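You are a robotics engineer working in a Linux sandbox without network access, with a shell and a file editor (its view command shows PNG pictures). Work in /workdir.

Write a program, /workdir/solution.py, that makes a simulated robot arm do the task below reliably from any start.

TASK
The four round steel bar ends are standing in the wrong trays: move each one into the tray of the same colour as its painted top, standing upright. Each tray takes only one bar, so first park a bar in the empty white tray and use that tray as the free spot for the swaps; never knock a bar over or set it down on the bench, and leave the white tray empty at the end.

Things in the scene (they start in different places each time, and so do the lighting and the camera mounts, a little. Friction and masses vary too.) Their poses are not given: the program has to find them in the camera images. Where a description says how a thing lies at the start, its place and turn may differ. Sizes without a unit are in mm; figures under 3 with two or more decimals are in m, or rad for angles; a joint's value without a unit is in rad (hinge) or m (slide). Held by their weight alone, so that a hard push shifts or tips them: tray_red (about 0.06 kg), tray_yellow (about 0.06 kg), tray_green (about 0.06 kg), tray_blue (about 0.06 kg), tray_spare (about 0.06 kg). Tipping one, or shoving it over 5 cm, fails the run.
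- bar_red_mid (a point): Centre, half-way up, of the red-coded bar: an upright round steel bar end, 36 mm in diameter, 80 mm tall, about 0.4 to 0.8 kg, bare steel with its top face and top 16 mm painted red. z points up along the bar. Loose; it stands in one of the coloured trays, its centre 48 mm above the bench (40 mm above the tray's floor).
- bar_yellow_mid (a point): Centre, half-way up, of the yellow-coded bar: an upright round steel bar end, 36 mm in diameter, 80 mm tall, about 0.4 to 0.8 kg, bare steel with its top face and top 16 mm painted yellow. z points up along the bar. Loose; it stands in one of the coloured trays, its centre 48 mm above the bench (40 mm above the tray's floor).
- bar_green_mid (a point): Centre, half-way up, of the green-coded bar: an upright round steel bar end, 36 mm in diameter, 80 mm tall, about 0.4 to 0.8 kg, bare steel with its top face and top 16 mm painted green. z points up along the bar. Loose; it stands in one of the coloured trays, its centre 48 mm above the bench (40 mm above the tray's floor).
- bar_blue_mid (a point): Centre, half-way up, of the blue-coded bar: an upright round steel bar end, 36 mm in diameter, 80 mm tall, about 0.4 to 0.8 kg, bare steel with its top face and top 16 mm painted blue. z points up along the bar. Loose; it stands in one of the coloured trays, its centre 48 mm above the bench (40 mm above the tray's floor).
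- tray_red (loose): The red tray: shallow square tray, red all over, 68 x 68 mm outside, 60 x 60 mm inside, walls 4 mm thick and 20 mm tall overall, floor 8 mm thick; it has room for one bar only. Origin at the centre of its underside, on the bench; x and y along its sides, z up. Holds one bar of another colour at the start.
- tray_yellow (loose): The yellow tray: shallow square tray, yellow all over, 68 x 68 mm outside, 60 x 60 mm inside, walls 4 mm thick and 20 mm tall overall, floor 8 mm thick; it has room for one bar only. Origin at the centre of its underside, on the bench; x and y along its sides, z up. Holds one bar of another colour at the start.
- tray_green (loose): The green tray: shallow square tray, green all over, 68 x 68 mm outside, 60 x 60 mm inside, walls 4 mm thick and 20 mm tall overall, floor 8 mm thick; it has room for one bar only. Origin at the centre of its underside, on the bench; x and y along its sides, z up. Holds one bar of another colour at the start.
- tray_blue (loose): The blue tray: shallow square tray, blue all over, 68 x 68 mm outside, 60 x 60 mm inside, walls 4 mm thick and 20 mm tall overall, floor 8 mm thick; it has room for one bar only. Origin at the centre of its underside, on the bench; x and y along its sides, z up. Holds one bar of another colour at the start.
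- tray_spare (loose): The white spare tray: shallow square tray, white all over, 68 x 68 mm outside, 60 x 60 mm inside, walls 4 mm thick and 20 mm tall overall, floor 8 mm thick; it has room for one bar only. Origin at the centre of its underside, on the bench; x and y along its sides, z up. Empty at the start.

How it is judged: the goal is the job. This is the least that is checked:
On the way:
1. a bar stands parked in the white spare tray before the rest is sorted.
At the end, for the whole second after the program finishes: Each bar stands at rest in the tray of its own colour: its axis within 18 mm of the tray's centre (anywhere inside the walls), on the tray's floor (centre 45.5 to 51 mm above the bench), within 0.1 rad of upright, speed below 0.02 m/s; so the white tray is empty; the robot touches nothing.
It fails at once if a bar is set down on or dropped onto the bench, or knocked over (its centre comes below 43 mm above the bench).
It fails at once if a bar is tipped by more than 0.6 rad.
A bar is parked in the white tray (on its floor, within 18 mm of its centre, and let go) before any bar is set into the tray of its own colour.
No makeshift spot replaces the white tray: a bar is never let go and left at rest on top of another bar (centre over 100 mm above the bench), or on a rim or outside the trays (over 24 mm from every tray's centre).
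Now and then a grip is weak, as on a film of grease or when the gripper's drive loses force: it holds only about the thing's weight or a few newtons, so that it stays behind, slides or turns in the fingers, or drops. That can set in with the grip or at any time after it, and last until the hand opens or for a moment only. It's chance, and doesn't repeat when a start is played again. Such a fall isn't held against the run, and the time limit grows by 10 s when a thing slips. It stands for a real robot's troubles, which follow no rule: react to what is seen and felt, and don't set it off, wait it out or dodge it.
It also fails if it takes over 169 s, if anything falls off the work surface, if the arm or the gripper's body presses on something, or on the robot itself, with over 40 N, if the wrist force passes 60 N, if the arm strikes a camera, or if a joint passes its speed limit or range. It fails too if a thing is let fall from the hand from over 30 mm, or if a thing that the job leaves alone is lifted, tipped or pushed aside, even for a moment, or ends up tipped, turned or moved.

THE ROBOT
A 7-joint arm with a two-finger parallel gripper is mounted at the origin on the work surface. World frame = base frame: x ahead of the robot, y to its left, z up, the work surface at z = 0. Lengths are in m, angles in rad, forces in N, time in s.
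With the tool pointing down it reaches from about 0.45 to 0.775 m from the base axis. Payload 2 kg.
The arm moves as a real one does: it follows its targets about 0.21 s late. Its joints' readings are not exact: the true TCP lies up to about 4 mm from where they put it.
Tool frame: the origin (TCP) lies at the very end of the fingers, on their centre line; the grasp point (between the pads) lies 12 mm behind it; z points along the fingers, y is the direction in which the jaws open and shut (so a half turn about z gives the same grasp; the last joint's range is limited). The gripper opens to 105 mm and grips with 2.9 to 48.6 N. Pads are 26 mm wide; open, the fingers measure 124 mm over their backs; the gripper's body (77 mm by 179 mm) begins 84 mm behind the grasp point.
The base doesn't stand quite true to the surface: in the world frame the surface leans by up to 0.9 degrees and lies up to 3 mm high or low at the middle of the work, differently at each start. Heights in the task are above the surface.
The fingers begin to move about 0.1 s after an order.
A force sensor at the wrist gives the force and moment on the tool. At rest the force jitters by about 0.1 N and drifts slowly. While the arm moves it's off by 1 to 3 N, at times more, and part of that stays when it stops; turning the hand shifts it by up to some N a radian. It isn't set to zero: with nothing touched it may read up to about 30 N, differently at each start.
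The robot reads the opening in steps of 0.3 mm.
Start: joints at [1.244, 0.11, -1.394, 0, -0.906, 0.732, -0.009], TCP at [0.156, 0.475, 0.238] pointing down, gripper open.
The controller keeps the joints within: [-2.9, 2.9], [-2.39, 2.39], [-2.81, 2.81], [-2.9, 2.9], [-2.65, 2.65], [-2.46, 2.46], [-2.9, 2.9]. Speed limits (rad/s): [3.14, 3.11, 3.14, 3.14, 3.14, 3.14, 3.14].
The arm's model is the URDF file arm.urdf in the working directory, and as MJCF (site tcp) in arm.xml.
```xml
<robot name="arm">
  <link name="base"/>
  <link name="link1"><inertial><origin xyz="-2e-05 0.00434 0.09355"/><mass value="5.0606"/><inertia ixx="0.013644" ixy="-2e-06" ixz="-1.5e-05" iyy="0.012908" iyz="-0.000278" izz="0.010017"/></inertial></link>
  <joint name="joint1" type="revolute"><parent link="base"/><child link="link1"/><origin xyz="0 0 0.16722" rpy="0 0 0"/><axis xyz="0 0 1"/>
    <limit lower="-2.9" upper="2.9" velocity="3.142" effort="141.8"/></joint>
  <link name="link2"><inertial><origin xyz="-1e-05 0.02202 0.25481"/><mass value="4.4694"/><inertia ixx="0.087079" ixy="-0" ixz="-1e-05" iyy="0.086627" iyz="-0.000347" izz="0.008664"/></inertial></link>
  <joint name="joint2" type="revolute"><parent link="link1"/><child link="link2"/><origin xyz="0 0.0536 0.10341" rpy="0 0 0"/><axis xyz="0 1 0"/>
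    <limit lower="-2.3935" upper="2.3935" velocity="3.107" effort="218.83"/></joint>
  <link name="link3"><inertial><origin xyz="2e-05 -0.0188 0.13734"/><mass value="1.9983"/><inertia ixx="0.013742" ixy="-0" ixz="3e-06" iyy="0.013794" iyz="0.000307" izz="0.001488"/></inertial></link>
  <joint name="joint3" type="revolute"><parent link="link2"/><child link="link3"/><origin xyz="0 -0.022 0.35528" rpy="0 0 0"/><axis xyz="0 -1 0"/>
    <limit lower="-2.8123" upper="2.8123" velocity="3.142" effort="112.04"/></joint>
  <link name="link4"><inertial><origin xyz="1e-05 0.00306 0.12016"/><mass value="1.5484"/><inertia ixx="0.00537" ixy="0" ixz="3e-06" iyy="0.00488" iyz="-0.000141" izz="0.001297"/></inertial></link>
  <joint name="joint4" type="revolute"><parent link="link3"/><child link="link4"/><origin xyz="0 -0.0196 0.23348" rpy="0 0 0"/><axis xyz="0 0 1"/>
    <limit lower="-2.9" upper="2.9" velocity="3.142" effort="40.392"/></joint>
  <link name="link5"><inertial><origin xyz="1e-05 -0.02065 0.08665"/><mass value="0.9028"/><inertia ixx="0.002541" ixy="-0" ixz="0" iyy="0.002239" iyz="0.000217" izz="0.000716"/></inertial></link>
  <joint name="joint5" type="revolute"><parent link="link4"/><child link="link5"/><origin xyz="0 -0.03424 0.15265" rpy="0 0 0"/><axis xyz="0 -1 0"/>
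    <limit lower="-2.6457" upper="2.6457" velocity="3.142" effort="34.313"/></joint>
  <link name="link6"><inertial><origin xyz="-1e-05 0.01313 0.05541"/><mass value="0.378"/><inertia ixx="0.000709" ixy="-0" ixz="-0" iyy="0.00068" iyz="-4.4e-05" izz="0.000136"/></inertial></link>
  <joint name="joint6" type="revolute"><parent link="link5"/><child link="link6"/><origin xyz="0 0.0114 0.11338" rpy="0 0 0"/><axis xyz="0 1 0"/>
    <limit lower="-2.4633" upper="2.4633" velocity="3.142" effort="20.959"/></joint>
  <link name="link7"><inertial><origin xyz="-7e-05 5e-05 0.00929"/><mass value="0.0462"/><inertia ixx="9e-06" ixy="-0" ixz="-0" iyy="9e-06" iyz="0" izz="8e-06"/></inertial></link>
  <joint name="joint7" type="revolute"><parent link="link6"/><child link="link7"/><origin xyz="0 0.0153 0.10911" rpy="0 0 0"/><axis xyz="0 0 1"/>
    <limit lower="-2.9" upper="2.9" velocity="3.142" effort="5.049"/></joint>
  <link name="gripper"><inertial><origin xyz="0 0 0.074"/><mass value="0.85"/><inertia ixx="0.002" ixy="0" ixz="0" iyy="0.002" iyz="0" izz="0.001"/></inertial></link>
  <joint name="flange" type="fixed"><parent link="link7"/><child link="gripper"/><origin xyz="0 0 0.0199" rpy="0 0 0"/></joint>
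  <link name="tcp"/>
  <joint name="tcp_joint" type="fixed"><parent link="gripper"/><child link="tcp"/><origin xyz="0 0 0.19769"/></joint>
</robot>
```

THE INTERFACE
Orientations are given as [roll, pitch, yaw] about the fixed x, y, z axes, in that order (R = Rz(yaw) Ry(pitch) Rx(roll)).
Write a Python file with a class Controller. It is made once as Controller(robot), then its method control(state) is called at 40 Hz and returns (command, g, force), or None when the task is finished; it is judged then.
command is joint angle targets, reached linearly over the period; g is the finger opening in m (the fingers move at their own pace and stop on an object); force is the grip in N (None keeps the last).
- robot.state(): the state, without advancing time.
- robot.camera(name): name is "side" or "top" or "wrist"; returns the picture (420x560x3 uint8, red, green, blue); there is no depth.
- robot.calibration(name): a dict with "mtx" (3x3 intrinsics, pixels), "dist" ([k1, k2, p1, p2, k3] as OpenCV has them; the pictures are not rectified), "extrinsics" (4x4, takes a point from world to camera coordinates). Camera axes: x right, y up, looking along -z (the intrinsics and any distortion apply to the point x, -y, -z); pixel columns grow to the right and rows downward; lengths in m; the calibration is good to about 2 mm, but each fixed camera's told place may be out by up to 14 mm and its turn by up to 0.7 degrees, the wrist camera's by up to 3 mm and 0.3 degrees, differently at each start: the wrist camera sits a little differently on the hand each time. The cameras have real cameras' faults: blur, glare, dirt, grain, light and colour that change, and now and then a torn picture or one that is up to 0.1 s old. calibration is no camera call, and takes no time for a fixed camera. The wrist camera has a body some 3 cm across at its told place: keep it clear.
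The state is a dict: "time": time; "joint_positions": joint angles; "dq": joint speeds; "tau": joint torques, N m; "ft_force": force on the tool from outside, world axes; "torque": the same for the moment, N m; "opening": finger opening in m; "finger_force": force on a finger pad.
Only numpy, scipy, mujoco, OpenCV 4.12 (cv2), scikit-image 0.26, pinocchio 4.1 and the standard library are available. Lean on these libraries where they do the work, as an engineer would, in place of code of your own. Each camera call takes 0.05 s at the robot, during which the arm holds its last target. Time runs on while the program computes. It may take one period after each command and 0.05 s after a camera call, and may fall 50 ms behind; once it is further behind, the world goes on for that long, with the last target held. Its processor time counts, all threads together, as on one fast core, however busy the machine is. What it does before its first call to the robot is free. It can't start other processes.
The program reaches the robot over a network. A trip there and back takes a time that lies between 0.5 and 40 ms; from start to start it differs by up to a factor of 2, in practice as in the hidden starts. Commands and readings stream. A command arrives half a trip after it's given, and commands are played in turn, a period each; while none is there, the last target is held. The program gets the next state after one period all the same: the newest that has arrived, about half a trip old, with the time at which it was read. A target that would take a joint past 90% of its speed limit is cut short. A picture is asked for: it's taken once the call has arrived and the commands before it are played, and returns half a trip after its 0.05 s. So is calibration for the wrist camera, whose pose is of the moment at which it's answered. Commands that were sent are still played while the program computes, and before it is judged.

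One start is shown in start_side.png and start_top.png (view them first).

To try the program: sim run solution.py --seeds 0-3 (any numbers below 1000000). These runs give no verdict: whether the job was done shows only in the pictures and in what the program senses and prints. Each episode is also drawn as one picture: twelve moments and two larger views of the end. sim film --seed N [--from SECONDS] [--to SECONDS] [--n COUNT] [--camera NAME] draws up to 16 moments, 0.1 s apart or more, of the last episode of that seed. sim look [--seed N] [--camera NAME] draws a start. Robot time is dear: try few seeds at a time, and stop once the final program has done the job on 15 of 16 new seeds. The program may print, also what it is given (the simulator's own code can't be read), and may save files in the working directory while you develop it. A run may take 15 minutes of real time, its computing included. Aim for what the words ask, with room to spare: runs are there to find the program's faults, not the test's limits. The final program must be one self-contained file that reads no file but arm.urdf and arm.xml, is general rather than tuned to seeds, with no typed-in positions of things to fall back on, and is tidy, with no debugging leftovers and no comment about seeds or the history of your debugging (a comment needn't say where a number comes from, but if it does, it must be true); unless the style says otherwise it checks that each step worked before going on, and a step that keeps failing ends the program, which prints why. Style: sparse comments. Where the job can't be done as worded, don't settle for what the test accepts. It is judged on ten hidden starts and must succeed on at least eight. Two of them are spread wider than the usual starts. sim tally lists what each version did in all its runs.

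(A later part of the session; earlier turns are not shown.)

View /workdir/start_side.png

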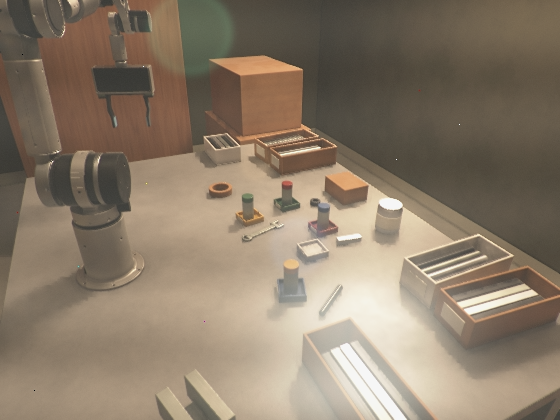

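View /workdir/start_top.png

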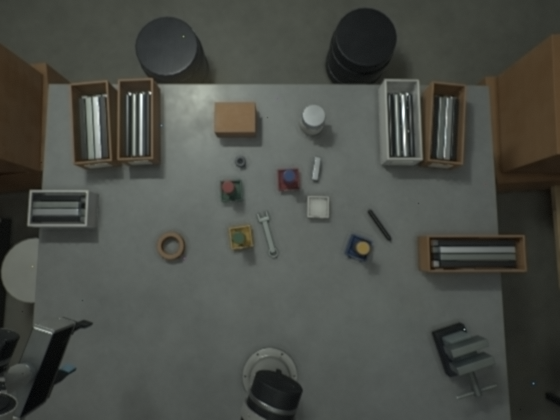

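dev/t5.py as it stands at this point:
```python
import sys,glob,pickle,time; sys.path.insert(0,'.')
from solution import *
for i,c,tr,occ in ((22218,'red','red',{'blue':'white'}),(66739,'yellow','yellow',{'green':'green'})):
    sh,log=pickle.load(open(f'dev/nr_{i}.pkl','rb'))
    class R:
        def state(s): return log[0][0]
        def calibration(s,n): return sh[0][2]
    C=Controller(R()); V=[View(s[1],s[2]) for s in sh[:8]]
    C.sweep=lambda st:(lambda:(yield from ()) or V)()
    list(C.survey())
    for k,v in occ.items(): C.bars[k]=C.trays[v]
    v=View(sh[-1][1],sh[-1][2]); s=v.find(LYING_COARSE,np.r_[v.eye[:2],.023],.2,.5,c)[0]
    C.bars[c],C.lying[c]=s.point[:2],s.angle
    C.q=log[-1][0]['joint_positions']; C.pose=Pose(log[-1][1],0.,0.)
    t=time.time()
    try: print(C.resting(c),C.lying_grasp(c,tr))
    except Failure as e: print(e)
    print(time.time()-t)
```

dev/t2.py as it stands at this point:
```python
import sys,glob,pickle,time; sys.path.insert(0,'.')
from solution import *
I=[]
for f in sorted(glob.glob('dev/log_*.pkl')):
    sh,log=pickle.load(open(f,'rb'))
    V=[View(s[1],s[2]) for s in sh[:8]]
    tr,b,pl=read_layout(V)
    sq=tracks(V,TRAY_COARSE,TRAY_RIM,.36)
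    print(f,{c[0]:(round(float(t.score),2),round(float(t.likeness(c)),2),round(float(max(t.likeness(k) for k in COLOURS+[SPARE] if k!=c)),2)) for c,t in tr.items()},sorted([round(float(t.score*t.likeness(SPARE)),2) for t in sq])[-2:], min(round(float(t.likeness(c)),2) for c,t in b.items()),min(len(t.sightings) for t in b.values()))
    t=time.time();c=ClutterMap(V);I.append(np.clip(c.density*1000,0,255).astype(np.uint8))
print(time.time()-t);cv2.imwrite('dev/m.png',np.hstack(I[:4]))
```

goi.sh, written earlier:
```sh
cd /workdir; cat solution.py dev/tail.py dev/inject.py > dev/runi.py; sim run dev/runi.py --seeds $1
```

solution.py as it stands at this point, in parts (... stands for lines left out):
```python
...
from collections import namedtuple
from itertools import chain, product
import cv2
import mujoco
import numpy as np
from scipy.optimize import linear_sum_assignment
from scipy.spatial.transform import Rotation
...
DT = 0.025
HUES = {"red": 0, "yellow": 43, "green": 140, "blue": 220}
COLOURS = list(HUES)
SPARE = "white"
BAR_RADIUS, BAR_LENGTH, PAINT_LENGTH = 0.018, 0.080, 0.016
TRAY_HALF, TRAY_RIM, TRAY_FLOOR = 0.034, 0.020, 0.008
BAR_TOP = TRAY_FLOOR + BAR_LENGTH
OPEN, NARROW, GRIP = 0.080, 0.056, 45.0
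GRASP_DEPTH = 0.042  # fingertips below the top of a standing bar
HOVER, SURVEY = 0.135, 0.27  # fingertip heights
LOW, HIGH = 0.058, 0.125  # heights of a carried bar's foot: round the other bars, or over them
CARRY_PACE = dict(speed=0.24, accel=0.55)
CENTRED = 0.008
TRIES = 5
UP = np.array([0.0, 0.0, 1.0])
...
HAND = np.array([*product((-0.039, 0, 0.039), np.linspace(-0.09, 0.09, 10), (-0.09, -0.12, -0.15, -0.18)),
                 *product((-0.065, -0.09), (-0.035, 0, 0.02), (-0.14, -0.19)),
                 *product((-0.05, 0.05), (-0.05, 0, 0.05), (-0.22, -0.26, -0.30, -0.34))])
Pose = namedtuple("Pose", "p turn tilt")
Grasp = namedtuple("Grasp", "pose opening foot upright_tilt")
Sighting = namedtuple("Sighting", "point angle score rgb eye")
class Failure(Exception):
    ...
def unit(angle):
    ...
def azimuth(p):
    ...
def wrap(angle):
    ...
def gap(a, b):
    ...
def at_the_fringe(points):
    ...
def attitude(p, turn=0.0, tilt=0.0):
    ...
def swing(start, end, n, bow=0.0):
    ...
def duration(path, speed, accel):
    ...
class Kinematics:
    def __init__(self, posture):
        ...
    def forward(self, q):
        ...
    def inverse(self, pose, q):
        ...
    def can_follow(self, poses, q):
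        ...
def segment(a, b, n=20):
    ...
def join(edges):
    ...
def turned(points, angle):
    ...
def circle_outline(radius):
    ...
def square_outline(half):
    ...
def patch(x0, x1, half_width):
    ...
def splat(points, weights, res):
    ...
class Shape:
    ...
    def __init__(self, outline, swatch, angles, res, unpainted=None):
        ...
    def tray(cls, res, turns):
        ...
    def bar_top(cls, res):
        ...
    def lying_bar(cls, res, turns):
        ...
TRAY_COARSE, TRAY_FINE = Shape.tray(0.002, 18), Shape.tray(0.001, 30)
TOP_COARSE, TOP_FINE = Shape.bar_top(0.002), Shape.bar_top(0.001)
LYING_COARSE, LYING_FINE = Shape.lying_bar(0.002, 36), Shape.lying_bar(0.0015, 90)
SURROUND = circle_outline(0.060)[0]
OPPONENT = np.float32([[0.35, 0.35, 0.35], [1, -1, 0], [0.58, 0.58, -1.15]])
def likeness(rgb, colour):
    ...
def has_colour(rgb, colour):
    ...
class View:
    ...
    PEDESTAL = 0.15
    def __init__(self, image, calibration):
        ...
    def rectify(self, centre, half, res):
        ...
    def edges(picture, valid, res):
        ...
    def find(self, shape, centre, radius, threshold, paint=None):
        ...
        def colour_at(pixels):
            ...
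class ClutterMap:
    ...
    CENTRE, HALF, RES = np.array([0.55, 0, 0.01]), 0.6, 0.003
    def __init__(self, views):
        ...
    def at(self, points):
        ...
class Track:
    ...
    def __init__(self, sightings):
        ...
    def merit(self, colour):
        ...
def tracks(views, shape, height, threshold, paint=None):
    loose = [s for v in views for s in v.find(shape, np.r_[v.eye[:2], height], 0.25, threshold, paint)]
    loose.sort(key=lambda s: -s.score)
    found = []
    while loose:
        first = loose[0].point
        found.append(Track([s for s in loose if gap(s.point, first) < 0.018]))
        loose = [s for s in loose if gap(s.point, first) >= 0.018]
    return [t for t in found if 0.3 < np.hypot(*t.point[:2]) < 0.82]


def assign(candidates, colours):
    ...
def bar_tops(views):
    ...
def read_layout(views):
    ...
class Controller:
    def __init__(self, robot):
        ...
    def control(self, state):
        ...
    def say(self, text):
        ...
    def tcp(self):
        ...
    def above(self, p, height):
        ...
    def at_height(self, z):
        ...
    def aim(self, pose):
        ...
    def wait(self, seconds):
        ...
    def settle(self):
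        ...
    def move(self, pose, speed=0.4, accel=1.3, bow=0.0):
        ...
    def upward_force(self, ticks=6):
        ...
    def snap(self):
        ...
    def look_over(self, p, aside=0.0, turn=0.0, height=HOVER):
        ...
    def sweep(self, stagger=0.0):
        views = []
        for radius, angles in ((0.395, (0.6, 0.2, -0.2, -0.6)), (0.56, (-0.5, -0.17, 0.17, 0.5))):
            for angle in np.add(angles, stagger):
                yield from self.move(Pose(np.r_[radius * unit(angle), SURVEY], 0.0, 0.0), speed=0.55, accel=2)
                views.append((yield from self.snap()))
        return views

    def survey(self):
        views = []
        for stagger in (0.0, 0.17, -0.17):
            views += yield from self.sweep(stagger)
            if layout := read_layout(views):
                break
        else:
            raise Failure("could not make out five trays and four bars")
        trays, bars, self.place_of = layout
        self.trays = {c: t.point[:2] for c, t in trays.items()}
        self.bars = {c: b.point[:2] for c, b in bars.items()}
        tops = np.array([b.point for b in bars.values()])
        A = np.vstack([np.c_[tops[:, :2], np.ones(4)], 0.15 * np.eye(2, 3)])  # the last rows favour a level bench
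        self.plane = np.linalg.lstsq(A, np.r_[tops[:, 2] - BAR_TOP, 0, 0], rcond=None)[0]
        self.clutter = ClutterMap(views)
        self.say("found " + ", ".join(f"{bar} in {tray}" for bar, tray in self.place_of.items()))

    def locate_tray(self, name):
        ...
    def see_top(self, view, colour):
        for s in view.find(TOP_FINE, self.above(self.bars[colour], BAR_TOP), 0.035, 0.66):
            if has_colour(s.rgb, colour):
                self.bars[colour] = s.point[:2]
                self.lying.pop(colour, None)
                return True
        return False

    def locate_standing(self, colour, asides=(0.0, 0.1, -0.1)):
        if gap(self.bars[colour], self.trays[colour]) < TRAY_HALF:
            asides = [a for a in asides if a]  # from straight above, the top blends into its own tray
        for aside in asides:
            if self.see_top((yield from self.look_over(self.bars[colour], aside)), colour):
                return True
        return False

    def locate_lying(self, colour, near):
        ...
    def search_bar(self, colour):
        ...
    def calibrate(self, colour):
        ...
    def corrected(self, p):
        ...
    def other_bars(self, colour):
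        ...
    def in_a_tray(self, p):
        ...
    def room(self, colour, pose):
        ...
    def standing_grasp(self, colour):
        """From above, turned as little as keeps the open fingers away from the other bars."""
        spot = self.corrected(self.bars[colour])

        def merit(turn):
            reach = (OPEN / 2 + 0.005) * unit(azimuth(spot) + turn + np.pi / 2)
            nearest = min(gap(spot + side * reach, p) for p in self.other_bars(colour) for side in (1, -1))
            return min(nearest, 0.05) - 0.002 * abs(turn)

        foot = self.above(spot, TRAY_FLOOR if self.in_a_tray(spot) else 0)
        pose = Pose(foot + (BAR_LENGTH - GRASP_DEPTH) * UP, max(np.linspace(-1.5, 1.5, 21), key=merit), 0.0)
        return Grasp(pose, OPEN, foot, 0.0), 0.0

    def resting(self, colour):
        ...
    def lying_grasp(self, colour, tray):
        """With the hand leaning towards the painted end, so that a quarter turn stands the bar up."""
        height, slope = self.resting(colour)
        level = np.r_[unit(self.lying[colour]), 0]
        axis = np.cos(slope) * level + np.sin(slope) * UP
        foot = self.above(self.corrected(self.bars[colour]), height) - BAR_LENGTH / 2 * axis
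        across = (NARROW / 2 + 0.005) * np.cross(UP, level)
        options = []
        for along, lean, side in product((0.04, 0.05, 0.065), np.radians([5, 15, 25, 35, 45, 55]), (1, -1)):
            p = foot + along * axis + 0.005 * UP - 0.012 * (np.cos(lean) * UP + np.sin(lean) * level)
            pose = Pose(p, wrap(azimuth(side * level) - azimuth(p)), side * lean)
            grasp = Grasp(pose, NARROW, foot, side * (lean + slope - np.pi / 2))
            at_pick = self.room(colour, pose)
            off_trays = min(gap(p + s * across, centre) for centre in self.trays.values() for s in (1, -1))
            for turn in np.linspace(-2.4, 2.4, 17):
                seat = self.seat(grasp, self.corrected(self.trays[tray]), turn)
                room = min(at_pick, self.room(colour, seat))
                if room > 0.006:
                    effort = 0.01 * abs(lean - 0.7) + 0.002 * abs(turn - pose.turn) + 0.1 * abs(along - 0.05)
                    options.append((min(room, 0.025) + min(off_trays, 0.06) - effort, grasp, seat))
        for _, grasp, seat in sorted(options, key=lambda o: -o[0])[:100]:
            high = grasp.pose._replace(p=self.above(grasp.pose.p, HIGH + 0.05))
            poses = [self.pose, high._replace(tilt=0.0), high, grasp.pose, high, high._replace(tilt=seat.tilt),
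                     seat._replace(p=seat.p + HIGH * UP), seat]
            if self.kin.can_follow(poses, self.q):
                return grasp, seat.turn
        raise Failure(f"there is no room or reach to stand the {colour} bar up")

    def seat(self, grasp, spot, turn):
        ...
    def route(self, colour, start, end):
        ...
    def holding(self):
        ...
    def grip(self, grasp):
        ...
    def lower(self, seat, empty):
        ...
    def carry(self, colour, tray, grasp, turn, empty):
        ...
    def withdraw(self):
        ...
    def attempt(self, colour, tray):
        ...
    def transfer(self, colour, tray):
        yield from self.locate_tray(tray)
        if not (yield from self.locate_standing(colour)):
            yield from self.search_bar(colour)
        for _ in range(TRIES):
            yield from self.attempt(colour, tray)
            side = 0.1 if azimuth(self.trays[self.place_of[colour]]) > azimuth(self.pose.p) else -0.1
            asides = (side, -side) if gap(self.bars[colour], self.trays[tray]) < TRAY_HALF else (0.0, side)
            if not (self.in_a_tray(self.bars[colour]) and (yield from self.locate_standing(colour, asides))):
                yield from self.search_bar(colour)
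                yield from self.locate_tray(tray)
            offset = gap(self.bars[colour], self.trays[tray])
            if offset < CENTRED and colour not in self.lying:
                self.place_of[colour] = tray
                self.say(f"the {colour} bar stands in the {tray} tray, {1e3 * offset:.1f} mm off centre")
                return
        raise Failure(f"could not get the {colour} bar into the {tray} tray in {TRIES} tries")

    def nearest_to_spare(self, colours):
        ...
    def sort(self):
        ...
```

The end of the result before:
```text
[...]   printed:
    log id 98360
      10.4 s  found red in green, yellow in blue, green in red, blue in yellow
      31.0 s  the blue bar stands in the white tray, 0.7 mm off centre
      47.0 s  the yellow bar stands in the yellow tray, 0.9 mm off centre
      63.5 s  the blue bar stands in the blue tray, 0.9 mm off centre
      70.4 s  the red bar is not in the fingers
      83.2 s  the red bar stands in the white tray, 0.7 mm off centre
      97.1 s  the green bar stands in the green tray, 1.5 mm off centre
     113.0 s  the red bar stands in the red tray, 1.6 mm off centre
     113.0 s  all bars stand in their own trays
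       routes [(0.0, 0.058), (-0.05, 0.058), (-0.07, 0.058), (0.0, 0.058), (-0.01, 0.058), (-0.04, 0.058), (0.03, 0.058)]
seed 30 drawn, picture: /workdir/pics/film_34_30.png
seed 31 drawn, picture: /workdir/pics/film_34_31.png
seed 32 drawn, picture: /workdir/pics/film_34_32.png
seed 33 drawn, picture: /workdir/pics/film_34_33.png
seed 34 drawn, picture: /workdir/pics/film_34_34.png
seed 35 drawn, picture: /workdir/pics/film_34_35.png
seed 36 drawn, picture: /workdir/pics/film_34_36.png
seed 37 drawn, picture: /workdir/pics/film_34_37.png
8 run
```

```bash
cd /workdir; cat >> dev/t5.py <<'E'
    h,sl=C.resting(c); lv=np.r_[unit(C.lying[c]),0]; print(C.bars,C.lying,h,sl,C.trays[tr])
    foot=C.above(C.bars[c],h)-.04*lv
    for lean in np.radians([5,15,25,35,45,55]):
      for side in (1,-1):
        p=foot+.05*lv+.005*UP-.012*(np.cos(lean)*UP+np.sin(lean)*lv); pose=Pose(p,wrap(azimuth(side*lv)-azimuth(p)),side*lean); g=Grasp(pose,NARROW,foot,side*(lean+sl-np.pi/2))
        out=[]
        for turn in np.linspace(-2.4,2.4,17):
            seat=C.seat(g,C.trays[tr],turn); r=C.room(c,seat)
            high=pose._replace(p=C.above(p,HIGH+.05))
            out.append('%d%s'%(r*1e3,'*' if r>.006 and C.kin.can_follow([C.pose,high._replace(tilt=0.),high,pose,high,high._replace(tilt=seat.tilt),seat._replace(p=seat.p+HIGH*UP),seat],C.q) else ''))
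        print(round(lean,2),side,round(pose.turn,2),'pick',round(C.room(c,pose)*1e3),' '.join(out))
E
python3 dev/t5.py
cat > dev/t2.py <<'E'
import sys,glob,pickle,time; sys.path.insert(0,'.')
from solution import *
for f in sorted(glob.glob('dev/log_*.pkl')):
    sh,log=pickle.load(open(f,'rb'))
    V=[View(s[1],s[2]) for s in sh[:8]]
    tr,b,pl=read_layout(V)
    sq=tracks(V,TRAY_COARSE,TRAY_RIM,.36)
    print(f[8:13],{c[0]:(round(float(t.merit(c)),2),round(float(max(t.merit(k) for k in COLOURS+[SPARE] if k!=c)),2)) for c,t in tr.items()},sorted([round(float(t.merit(SPARE)),2) for t in sq])[-2:], min(round(float(t.merit(c)),2) for c,t in b.items()),min(len(t.sightings) for t in b.values()))
E
python3 dev/t2.py
```

```text
   0.0 s  found red in blue, yellow in green, green in yellow, blue in red
there is no room or reach to stand the red bar up
0.14763140678405762
{'red': array([ 0.47957548, -0.15345611]), 'yellow': array([ 0.53329566, -0.2504451 ]), 'green': array([0.59077844, 0.34076474]), 'blue': array([0.48619024, 0.12492425])} {'red': np.float64(5.759586531581288)} 0.018 0.0 [ 0.47878318 -0.02239201]
0.09 1 -0.21 pick 22 -86 -14 -14 -16 -14 -15 -14 -14 -14 -14 -14 -14 -13 -14 -14 -83 -83
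0.09 -1 2.93 pick 22 -20 -20 -20 -56 -83 -83 -90 -90 -90 -86 -86 -83 -60 -60 -60 -60 -20
0.26 1 -0.21 pick 10 -35 -8 -12 -16 -6 -13 0 0 0 0 0 0 8 0 0 -25 -25
0.26 -1 2.93 pick 10 0 4 -22 -35 -35 -35 -46 -46 -46 -35 -35 -35 -35 -35 -35 -35 0
0.44 1 -0.21 pick 0 2 -8 -7 -7 -7 -13 14 15 15 15 15 15 28 13 12 12 15
0.44 -1 2.93 pick 0 15 28 11 -9 -9 -9 -9 -9 -9 -9 -9 -14 -9 -9 -12 -9 2
0.61 1 -0.21 pick -7 2 0 10 13 3 0 15 30 30 30 30 30 38 37 30 30 30
0.61 -1 2.93 pick -7 30 47 34 17 16 17 17 17 17 17 14 0 4 -8 -9 0 2
0.79 1 -0.21 pick -11 4 18* 18* 20* 18* 9* 14* 35* 45 45 45 45 58 45 45 45 45
0.79 -1 2.93 pick -11 45 45 60 32 32 40 44 44 44 35 13 10 15 -2 -2 18 4
0.96 1 -0.21 pick -11 11 28* 36* 36* 36* 15* 14* 33* 56* 59* 59* 59* 69* 59* 59* 59* 59
0.96 -1 2.93 pick -11 59 59 73 59 59 59 59 59 56 33 13 16 23 23 23 27 11
   0.0 s  found red in blue, yellow in green, green in yellow, blue in red
there is no room or reach to stand the yellow bar up
0.07134270668029785
{'red': array([ 0.65100214, -0.14258246]), 'yellow': array([0.67801165, 0.15871324]), 'green': array([0.57924582, 0.06971126]), 'blue': array([ 0.47690773, -0.17970639])} {'yellow': np.float64(4.886921905584122)} 0.034 0.22 [0.67956902 0.17929179]
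0.09 1 -1.61 pick -7 -75 -75 -75 -75 -75 -38 4 4 -2 -6 -38 -75 -75 -75 -75 -75 -75
0.09 -1 1.53 pick -7 -75 -75 -109 -75 -109 -109 -109 -109 -109 -109 -109 -109 -109 -109 -75 -38 -14
0.26 1 -1.62 pick -16 -60 -60 -60 -60 -60 -26 8* 8* 0 0 -25 -60 -60 -60 -60 -60 -60
0.26 -1 1.53 pick -16 -60 -60 -60 -60 -82 -82 -82 -82 -82 -82 -82 -82 -82 -82 -60 -26 8*
0.44 1 -1.62 pick -27 -45 -45 -45 -45 -45 -14 16* 6* 5 16 -14 -45 -45 -45 -45 -45 -45
0.44 -1 1.52 pick -27 -45 -45 -45 -45 -55 -55 -55 -55 -55 -55 -45 -55 -55 -55 -45 -14 -14
0.61 1 -1.62 pick -39 -30 -30 -30 -30 -30 -4 -4 13* 23* 21* -30 -30 -30 -30 -30 -30 -30
0.61 -1 1.52 pick -39 -30 -30 -30 -30 -30 -30 -30 -30 -30 -30 -30 -30 -30 -30 -30 -30 -4
0.79 1 -1.62 pick -53 -17 -17 -17 -17 -17 -17 3 17* 24* 3 -17 -17 -17 -17 -17 -17 -17
0.79 -1 1.52 pick -53 -17 -17 -17 -17 -17 -17 -17 -17 -17 -17 -17 -17 -17 -17 -17 -17 3
0.96 1 -1.63 pick -68 -4 -4 -4 -4 -4 -4 9* 9* 24* 10* -4 -4 -4 -4 -4 -4 -4
0.96 -1 1.52 pick -68 -4 -4 -4 -4 -4 -4 -4 -4 -4 -4 -4 -4 -4 -4 -4 -4 -4
13848 {'r': (0.65, 0.15), 'y': (0.74, 0.1), 'g': (0.23, 0.21), 'b': (0.51, 0.08), 'w': (0.72, 0.03)} [0.08, 0.72] 0.57 2
22218 {'r': (0.53, 0.04), 'y': (0.5, 0.06), 'g': (0.14, 0.15), 'b': (0.53, 0.05), 'w': (0.84, 0.02)} [0.04, 0.84] 0.2 1
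25640 {'r': (0.74, 0.09), 'y': (0.54, 0.06), 'g': (0.29, 0.08), 'b': (0.62, 0.11), 'w': (0.72, 0.12)} [0.1, 0.72] 0.46 2
28960 {'r': (0.68, 0.09), 'y': (0.77, 0.08), 'g': (0.38, 0.05), 'b': (0.66, 0.12), 'w': (0.52, 0.1)} [0.04, 0.52] 0.57 2
2936. {'r': (0.63, 0.08), 'y': (0.51, 0.07), 'g': (0.42, 0.2), 'b': (0.48, 0.08), 'w': (0.68, 0.15)} [0.0, 0.68] 0.47 2
3824. {'r': (0.71, 0.04), 'y': (0.68, 0.08), 'g': (0.36, 0.1), 'b': (0.72, 0.11), 'w': (0.89, 0.16)} [0.09, 0.89] 0.59 2
54176 {'r': (0.5, 0.02), 'y': (0.76, 0.14), 'g': (0.12, 0.22), 'b': (0.66, 0.15), 'w': (0.72, 0.09)} [0.06, 0.72] 0.61 2
58884 {'r': (0.72, 0.19), 'y': (0.48, 0.05), 'g': (0.4, 0.03), 'b': (0.69, 0.19), 'w': (0.52, 0.03)} [0.13, 0.52] 0.61 2
5890. {'r': (0.7, 0.06), 'y': (0.68, 0.14), 'g': (0.28, 0.04), 'b': (0.47, 0.09), 'w': (0.58, 0.06)} [0.04, 0.58] 0.6 2
61701 {'r': (0.78, 0.11), 'y': (0.7, 0.13), 'g': (0.54, 0.07), 'b': (0.69, 0.11), 'w': (0.47, 0.07)} [0.14, 0.47] 0.61 2
66739 {'r': (0.53, 0.04), 'y': (0.59, 0.07), 'g': (0.55, 0.13), 'b': (0.71, 0.13), 'w': (0.57, 0.02)} [0.01, 0.57] 0.47 2
6880. {'r': (0.68, 0.13), 'y': (0.75, 0.08), 'g': (0.28, 0.02), 'b': (0.53, 0.1), 'w': (0.89, 0.04)} [0.07, 0.89] 0.6 2
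76336 {'r': (0.74, 0.07), 'y': (0.64, 0.07), 'g': (0.4, 0.08), 'b': (0.76, 0.14), 'w': (0.83, 0.06)} [0.01, 0.83] 0.44 2
77080 {'r': (0.54, 0.05), 'y': (0.72, 0.1), 'g': (0.26, 0.09), 'b': (0.45, 0.05), 'w': (0.87, 0.07)} [0.03, 0.87] 0.58 2
85152 {'r': (0.73, 0.14), 'y': (0.75, 0.09), 'g': (0.34, 0.02), 'b': (0.7, 0.15), 'w': (0.84, 0.03)} [0.11, 0.84] 0.57 2
89227 {'r': (0.7, 0.08), 'y': (0.63, 0.13), 'g': (0.38, 0.07), 'b': (0.63, 0.13), 'w': (0.42, 0.01)} [0.0, 0.42] 0.58 2
94128 {'r': (0.75, 0.12), 'y': (0.76, 0.1), 'g': (0.24, 0.02), 'b': (0.68, 0.15), 'w': (0.52, 0.05)} [0.1, 0.52] 0.61 2
94308 {'r': (0.67, 0.1), 'y': (0.75, 0.08), 'g': (0.63, 0.13), 'b': (0.53, 0.11), 'w': (0.87, 0.02)} [0.11, 0.87] 0.61 2
94920 {'r': (0.76, 0.1), 'y': (0.67, 0.13), 'g': (0.5, 0.04), 'b': (0.67, 0.12), 'w': (0.57, 0.09)} [0.25, 0.57] 0.81 3
98360 {'r': (0.52, 0.06), 'y': (0.63, 0.09), 'g': (0.25, 0.03), 'b': (0.61, 0.15), 'w': (0.84, 0.09)} [0.1, 0.84] 0.55 2
```

```bash
cd /workdir; python3 - <<'E'
import sys,pickle; sys.path.insert(0,'.')
from solution import *
sh,log=pickle.load(open('dev/log_22218.pkl','rb'))
for s in sh[:8]:
    v=View(s[1],s[2]); print(v.eye.round(2),[(round(x.score,2),x.rgb.round(2)) for x in v.find(TOP_COARSE,np.array([.591,.341,.088]),.03,.3)])
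cv2.imwrite('dev/m.png',np.hstack([sh[k][1][:300] for k in (0,6,7)])[...,::-1])
E
```

View /workdir/dev/m.png

```text
[0.4  0.25 0.45] []
[0.46 0.08 0.45] [(0.45, array([0.67, 1.01, 1.09], dtype=float32))]
[ 0.45 -0.11  0.45] []
[ 0.37 -0.28  0.45] []
[ 0.54 -0.32  0.45] []
[ 0.62 -0.13  0.45] []
[0.63 0.09 0.45] [(0.75, array([0.67, 0.96, 0.85], dtype=float32))]
[0.56 0.29 0.45] [(0.94, array([0.83, 1.03, 0.93], dtype=float32))]
```

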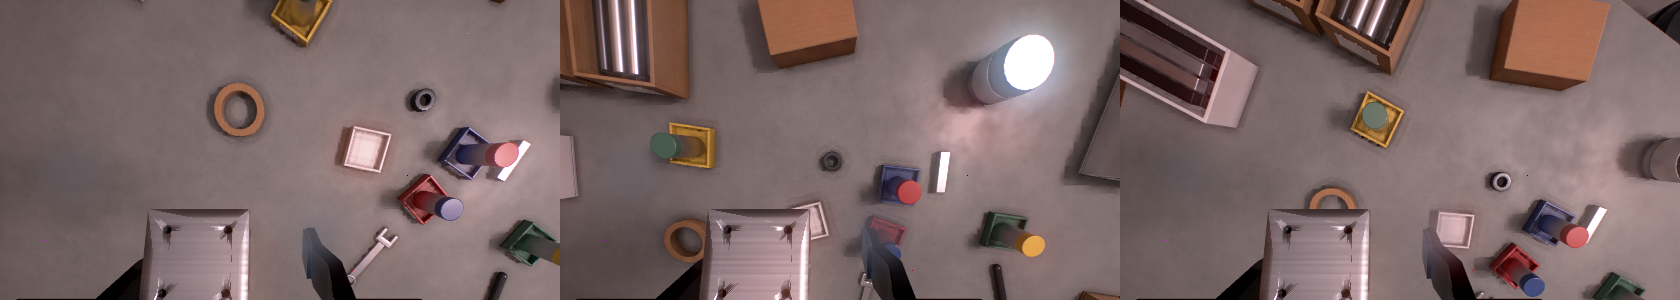

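```bash
cd /workdir; python3 - <<'E'
s=open('solution.py').read()
def rep(a,b):
    global s
    assert s.count(a)==1,a
    s=s.replace(a,b)
rep("((0.395, (0.6, 0.2, -0.2, -0.6)), (0.56, (-0.5, -0.17, 0.17, 0.5)))","((0.395, np.linspace(0.72, -0.72, 5)), (0.56, np.linspace(-0.6, 0.6, 5)))")
rep("np.add(angles, stagger)","angles + stagger")
rep("(0.0, 0.17, -0.17)","(0.0, 0.15, -0.2)")
rep("height], 0.25, threshold","height], 0.28, threshold")
rep("0.035, 0.66)","0.035, 0.6)")
rep("asides=(0.0, 0.1, -0.1))","asides=(0.0, 0.1, -0.1, 0.15))")
rep("            yield from self.attempt(colour, tray)\n","            set_down = yield from self.attempt(colour, tray)\n")
rep("if offset < CENTRED and colour not in self.lying:","if set_down and offset < CENTRED and colour not in self.lying:")
rep('''        """From above, turned as little as keeps the open fingers away from the other bars."""''','''        """From above, turned just enough to keep the fingers off other bars; also the turn for setting down."""''')
rep('''        """With the hand leaning towards the painted end, so that a quarter turn stands the bar up."""''','''        """Leaning towards the painted end, so that a quarter turn stands the bar up; also the turn for setting down."""''')
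open('solution.py','w').write(s)
E
cat > dev/inject.py <<'E'


_Logged = Controller
class Controller(_Logged):
    _armed = None; _t = None; _n = 0; _weak = False
    def route(s, c, st, e):
        s._n += 1; s._weak = s._n == 1
        if s._n == 2: s._armed = (s.pose.p.copy(), e.p, 0.5)
        return super().route(c, st, e)
    def control(s, st):
        r = super().control(st)
        if r is None: return r
        if s._armed:
            a, b, f = s._armed; p = s.tcp()
            if gap(p, a) / (gap(p, a) + gap(p, b)) > f:
                print('   INJECT', round(st['time'], 1), f, p.round(3)); s._armed = None; s._t = st['time']
        if s._t and st['time'] - s._t < 0.15: return r[0], 0.038, 2.9
        return (r[0], r[1], 25.0) if s._weak else r
E
bash dev/goi.sh 14,17,31
python3 - <<'E'
import sys,pickle; sys.path.insert(0,'.')
from solution import *
sh,log=pickle.load(open('dev/log_25640.pkl','rb'))
V=[View(s[1],s[2]) for s in sh[4:8]]
for h in (.08,.1,.12,.14):
  for r in (.032,.036,.04):
    S=Shape(circle_outline(r),circle_outline(.01)[0],[0.],.002)
    for t in tracks(V,S,h,.7):
        if len(t.sightings)>1 and t.point[0]>.72: print(h,r,t.point.round(3),round(t.score,2))
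E
```

```text
seed 14: ran (144.49 s, 5.45 s of it while the program computed)
  peaks (forces smoothed over 0.04 s; joint_speed as a share of its limit): {'wrist_N': 8.92, 'joint_speed': 0.49}
  printed:
    log id 3824
      12.6 s  found red in blue, yellow in green, green in red, blue in yellow
      27.2 s  the grip on the blue bar feels weak; setting it back
      36.5 s  the grip on the blue bar feels weak; setting it back
       INJECT 46.5 0.5 [0.624 0.211 0.1  ]
      46.9 s  the blue bar is not in the fingers
       see blue False [(0.37, 0.18)]
       see blue False []
      56.2 s  the blue bar lies on its side
       lying [0.572 0.25 ] 2.72 (0.034, np.float64(0.22)) turn/tilt -0.85 -0.61 -2.1
      78.8 s  the blue bar stands in the white tray, 2.3 mm off centre
      94.9 s  the yellow bar stands in the yellow tray, 0.8 mm off centre
     109.3 s  the green bar stands in the green tray, 0.5 mm off centre
     122.7 s  the red bar stands in the red tray, 0.1 mm off centre
     137.1 s  the blue bar stands in the blue tray, 0.5 mm off centre
     143.0 s  all bars stand in their own trays
       routes [(0.0, 0.058), (0.0, 0.058), (0.0, 0.058), (0.18, 0.058), (0.0, 0.058), (-0.01, 0.058), (-0.05, 0.058)]
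seed 17: ran (142.23 s, 5.29 s of it while the program computed)
  peaks (forces smoothed over 0.04 s; joint_speed as a share of its limit): {'wrist_N': 9.93, 'joint_speed': 0.49}
  printed:
    log id 13848
      12.6 s  found red in green, yellow in blue, green in yellow, blue in red
      27.8 s  the grip on the blue bar feels weak; setting it back
      36.9 s  the grip on the blue bar feels weak; setting it back
       INJECT 46.6 0.5 [ 0.525 -0.1    0.101]
      47.0 s  the blue bar is not in the fingers
       see blue False [(0.39, 0.0), (0.31, 0.95)]
       see blue False [(0.34, 0.0)]
      56.4 s  the blue bar lies on its side
       lying [ 0.556 -0.018] 1.19 (0.034, np.float64(0.22)) turn/tilt 1.19 0.61 1.19
      76.9 s  the blue bar stands in the white tray, 1.5 mm off centre
      89.5 s  the red bar stands in the red tray, 0.3 mm off centre
     106.4 s  the green bar stands in the green tray, 0.8 mm off centre
     120.5 s  the yellow bar stands in the yellow tray, 0.8 mm off centre
     134.4 s  the blue bar stands in the blue tray, 0.4 mm off centre
       see green True [(0.8, 0.72), (0.39, 0.53)]
     140.8 s  all bars stand in their own trays
       routes [(0.01, 0.058), (0.01, 0.058), (0.01, 0.058), (0.01, 0.058), (0.0, 0.058), (0.02, 0.058), (-0.04, 0.058)]
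seed 31: ran (173.81 s, 5.85 s of it while the program computed)
  peaks (forces smoothed over 0.04 s; joint_speed as a share of its limit): {'wrist_N': 7.84, 'joint_speed': 0.49}
  printed:
    log id 85152
      12.6 s  found red in blue, yellow in green, green in yellow, blue in red
      28.1 s  the grip on the red bar feels weak; setting it back
      37.4 s  the grip on the red bar feels weak; setting it back
       INJECT 47.5 0.5 [ 0.626 -0.032  0.101]
      47.9 s  the red bar is not in the fingers
      54.5 s  the red bar lies on its side
       lying [ 0.586 -0.024] 3.7 (0.018, 0.0) turn/tilt 0.59 -0.61 2.4
      81.1 s  the red bar stands in the white tray, 5.9 mm off centre
      88.2 s  the blue bar is not in the fingers
     102.8 s  the blue bar stands in the blue tray, 0.9 mm off centre
     109.8 s  the red bar is not in the fingers
       see red True [(0.78, 0.96), (0.42, 0.87)]
     122.9 s  the red bar stands in the red tray, 1.3 mm off centre
     136.8 s  the yellow bar stands in the white tray, 0.9 mm off centre
       see green True [(0.72, 1.0), (0.49, 0.9)]
     151.7 s  the green bar stands in the green tray, 0.8 mm off centre
     166.5 s  the yellow bar stands in the yellow tray, 0.1 mm off centre
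       see green True [(0.75, 0.98), (0.4, 0.94)]
     172.3 s  all bars stand in their own trays
       routes [(0.02, 0.058), (0.02, 0.058), (0.02, 0.058), (-0.12, 0.058), (-0.12, 0.058), (-0.04, 0.058), (-0.04, 0.058), (-0.07, 0.058), (-0.06, 0.058), (-0.08, 0.058)]
seed 14 drawn, picture: /workdir/pics/film_37_14.png
seed 17 drawn, picture: /workdir/pics/film_37_17.png
seed 31 drawn, picture: /workdir/pics/film_37_31.png
3 run
```

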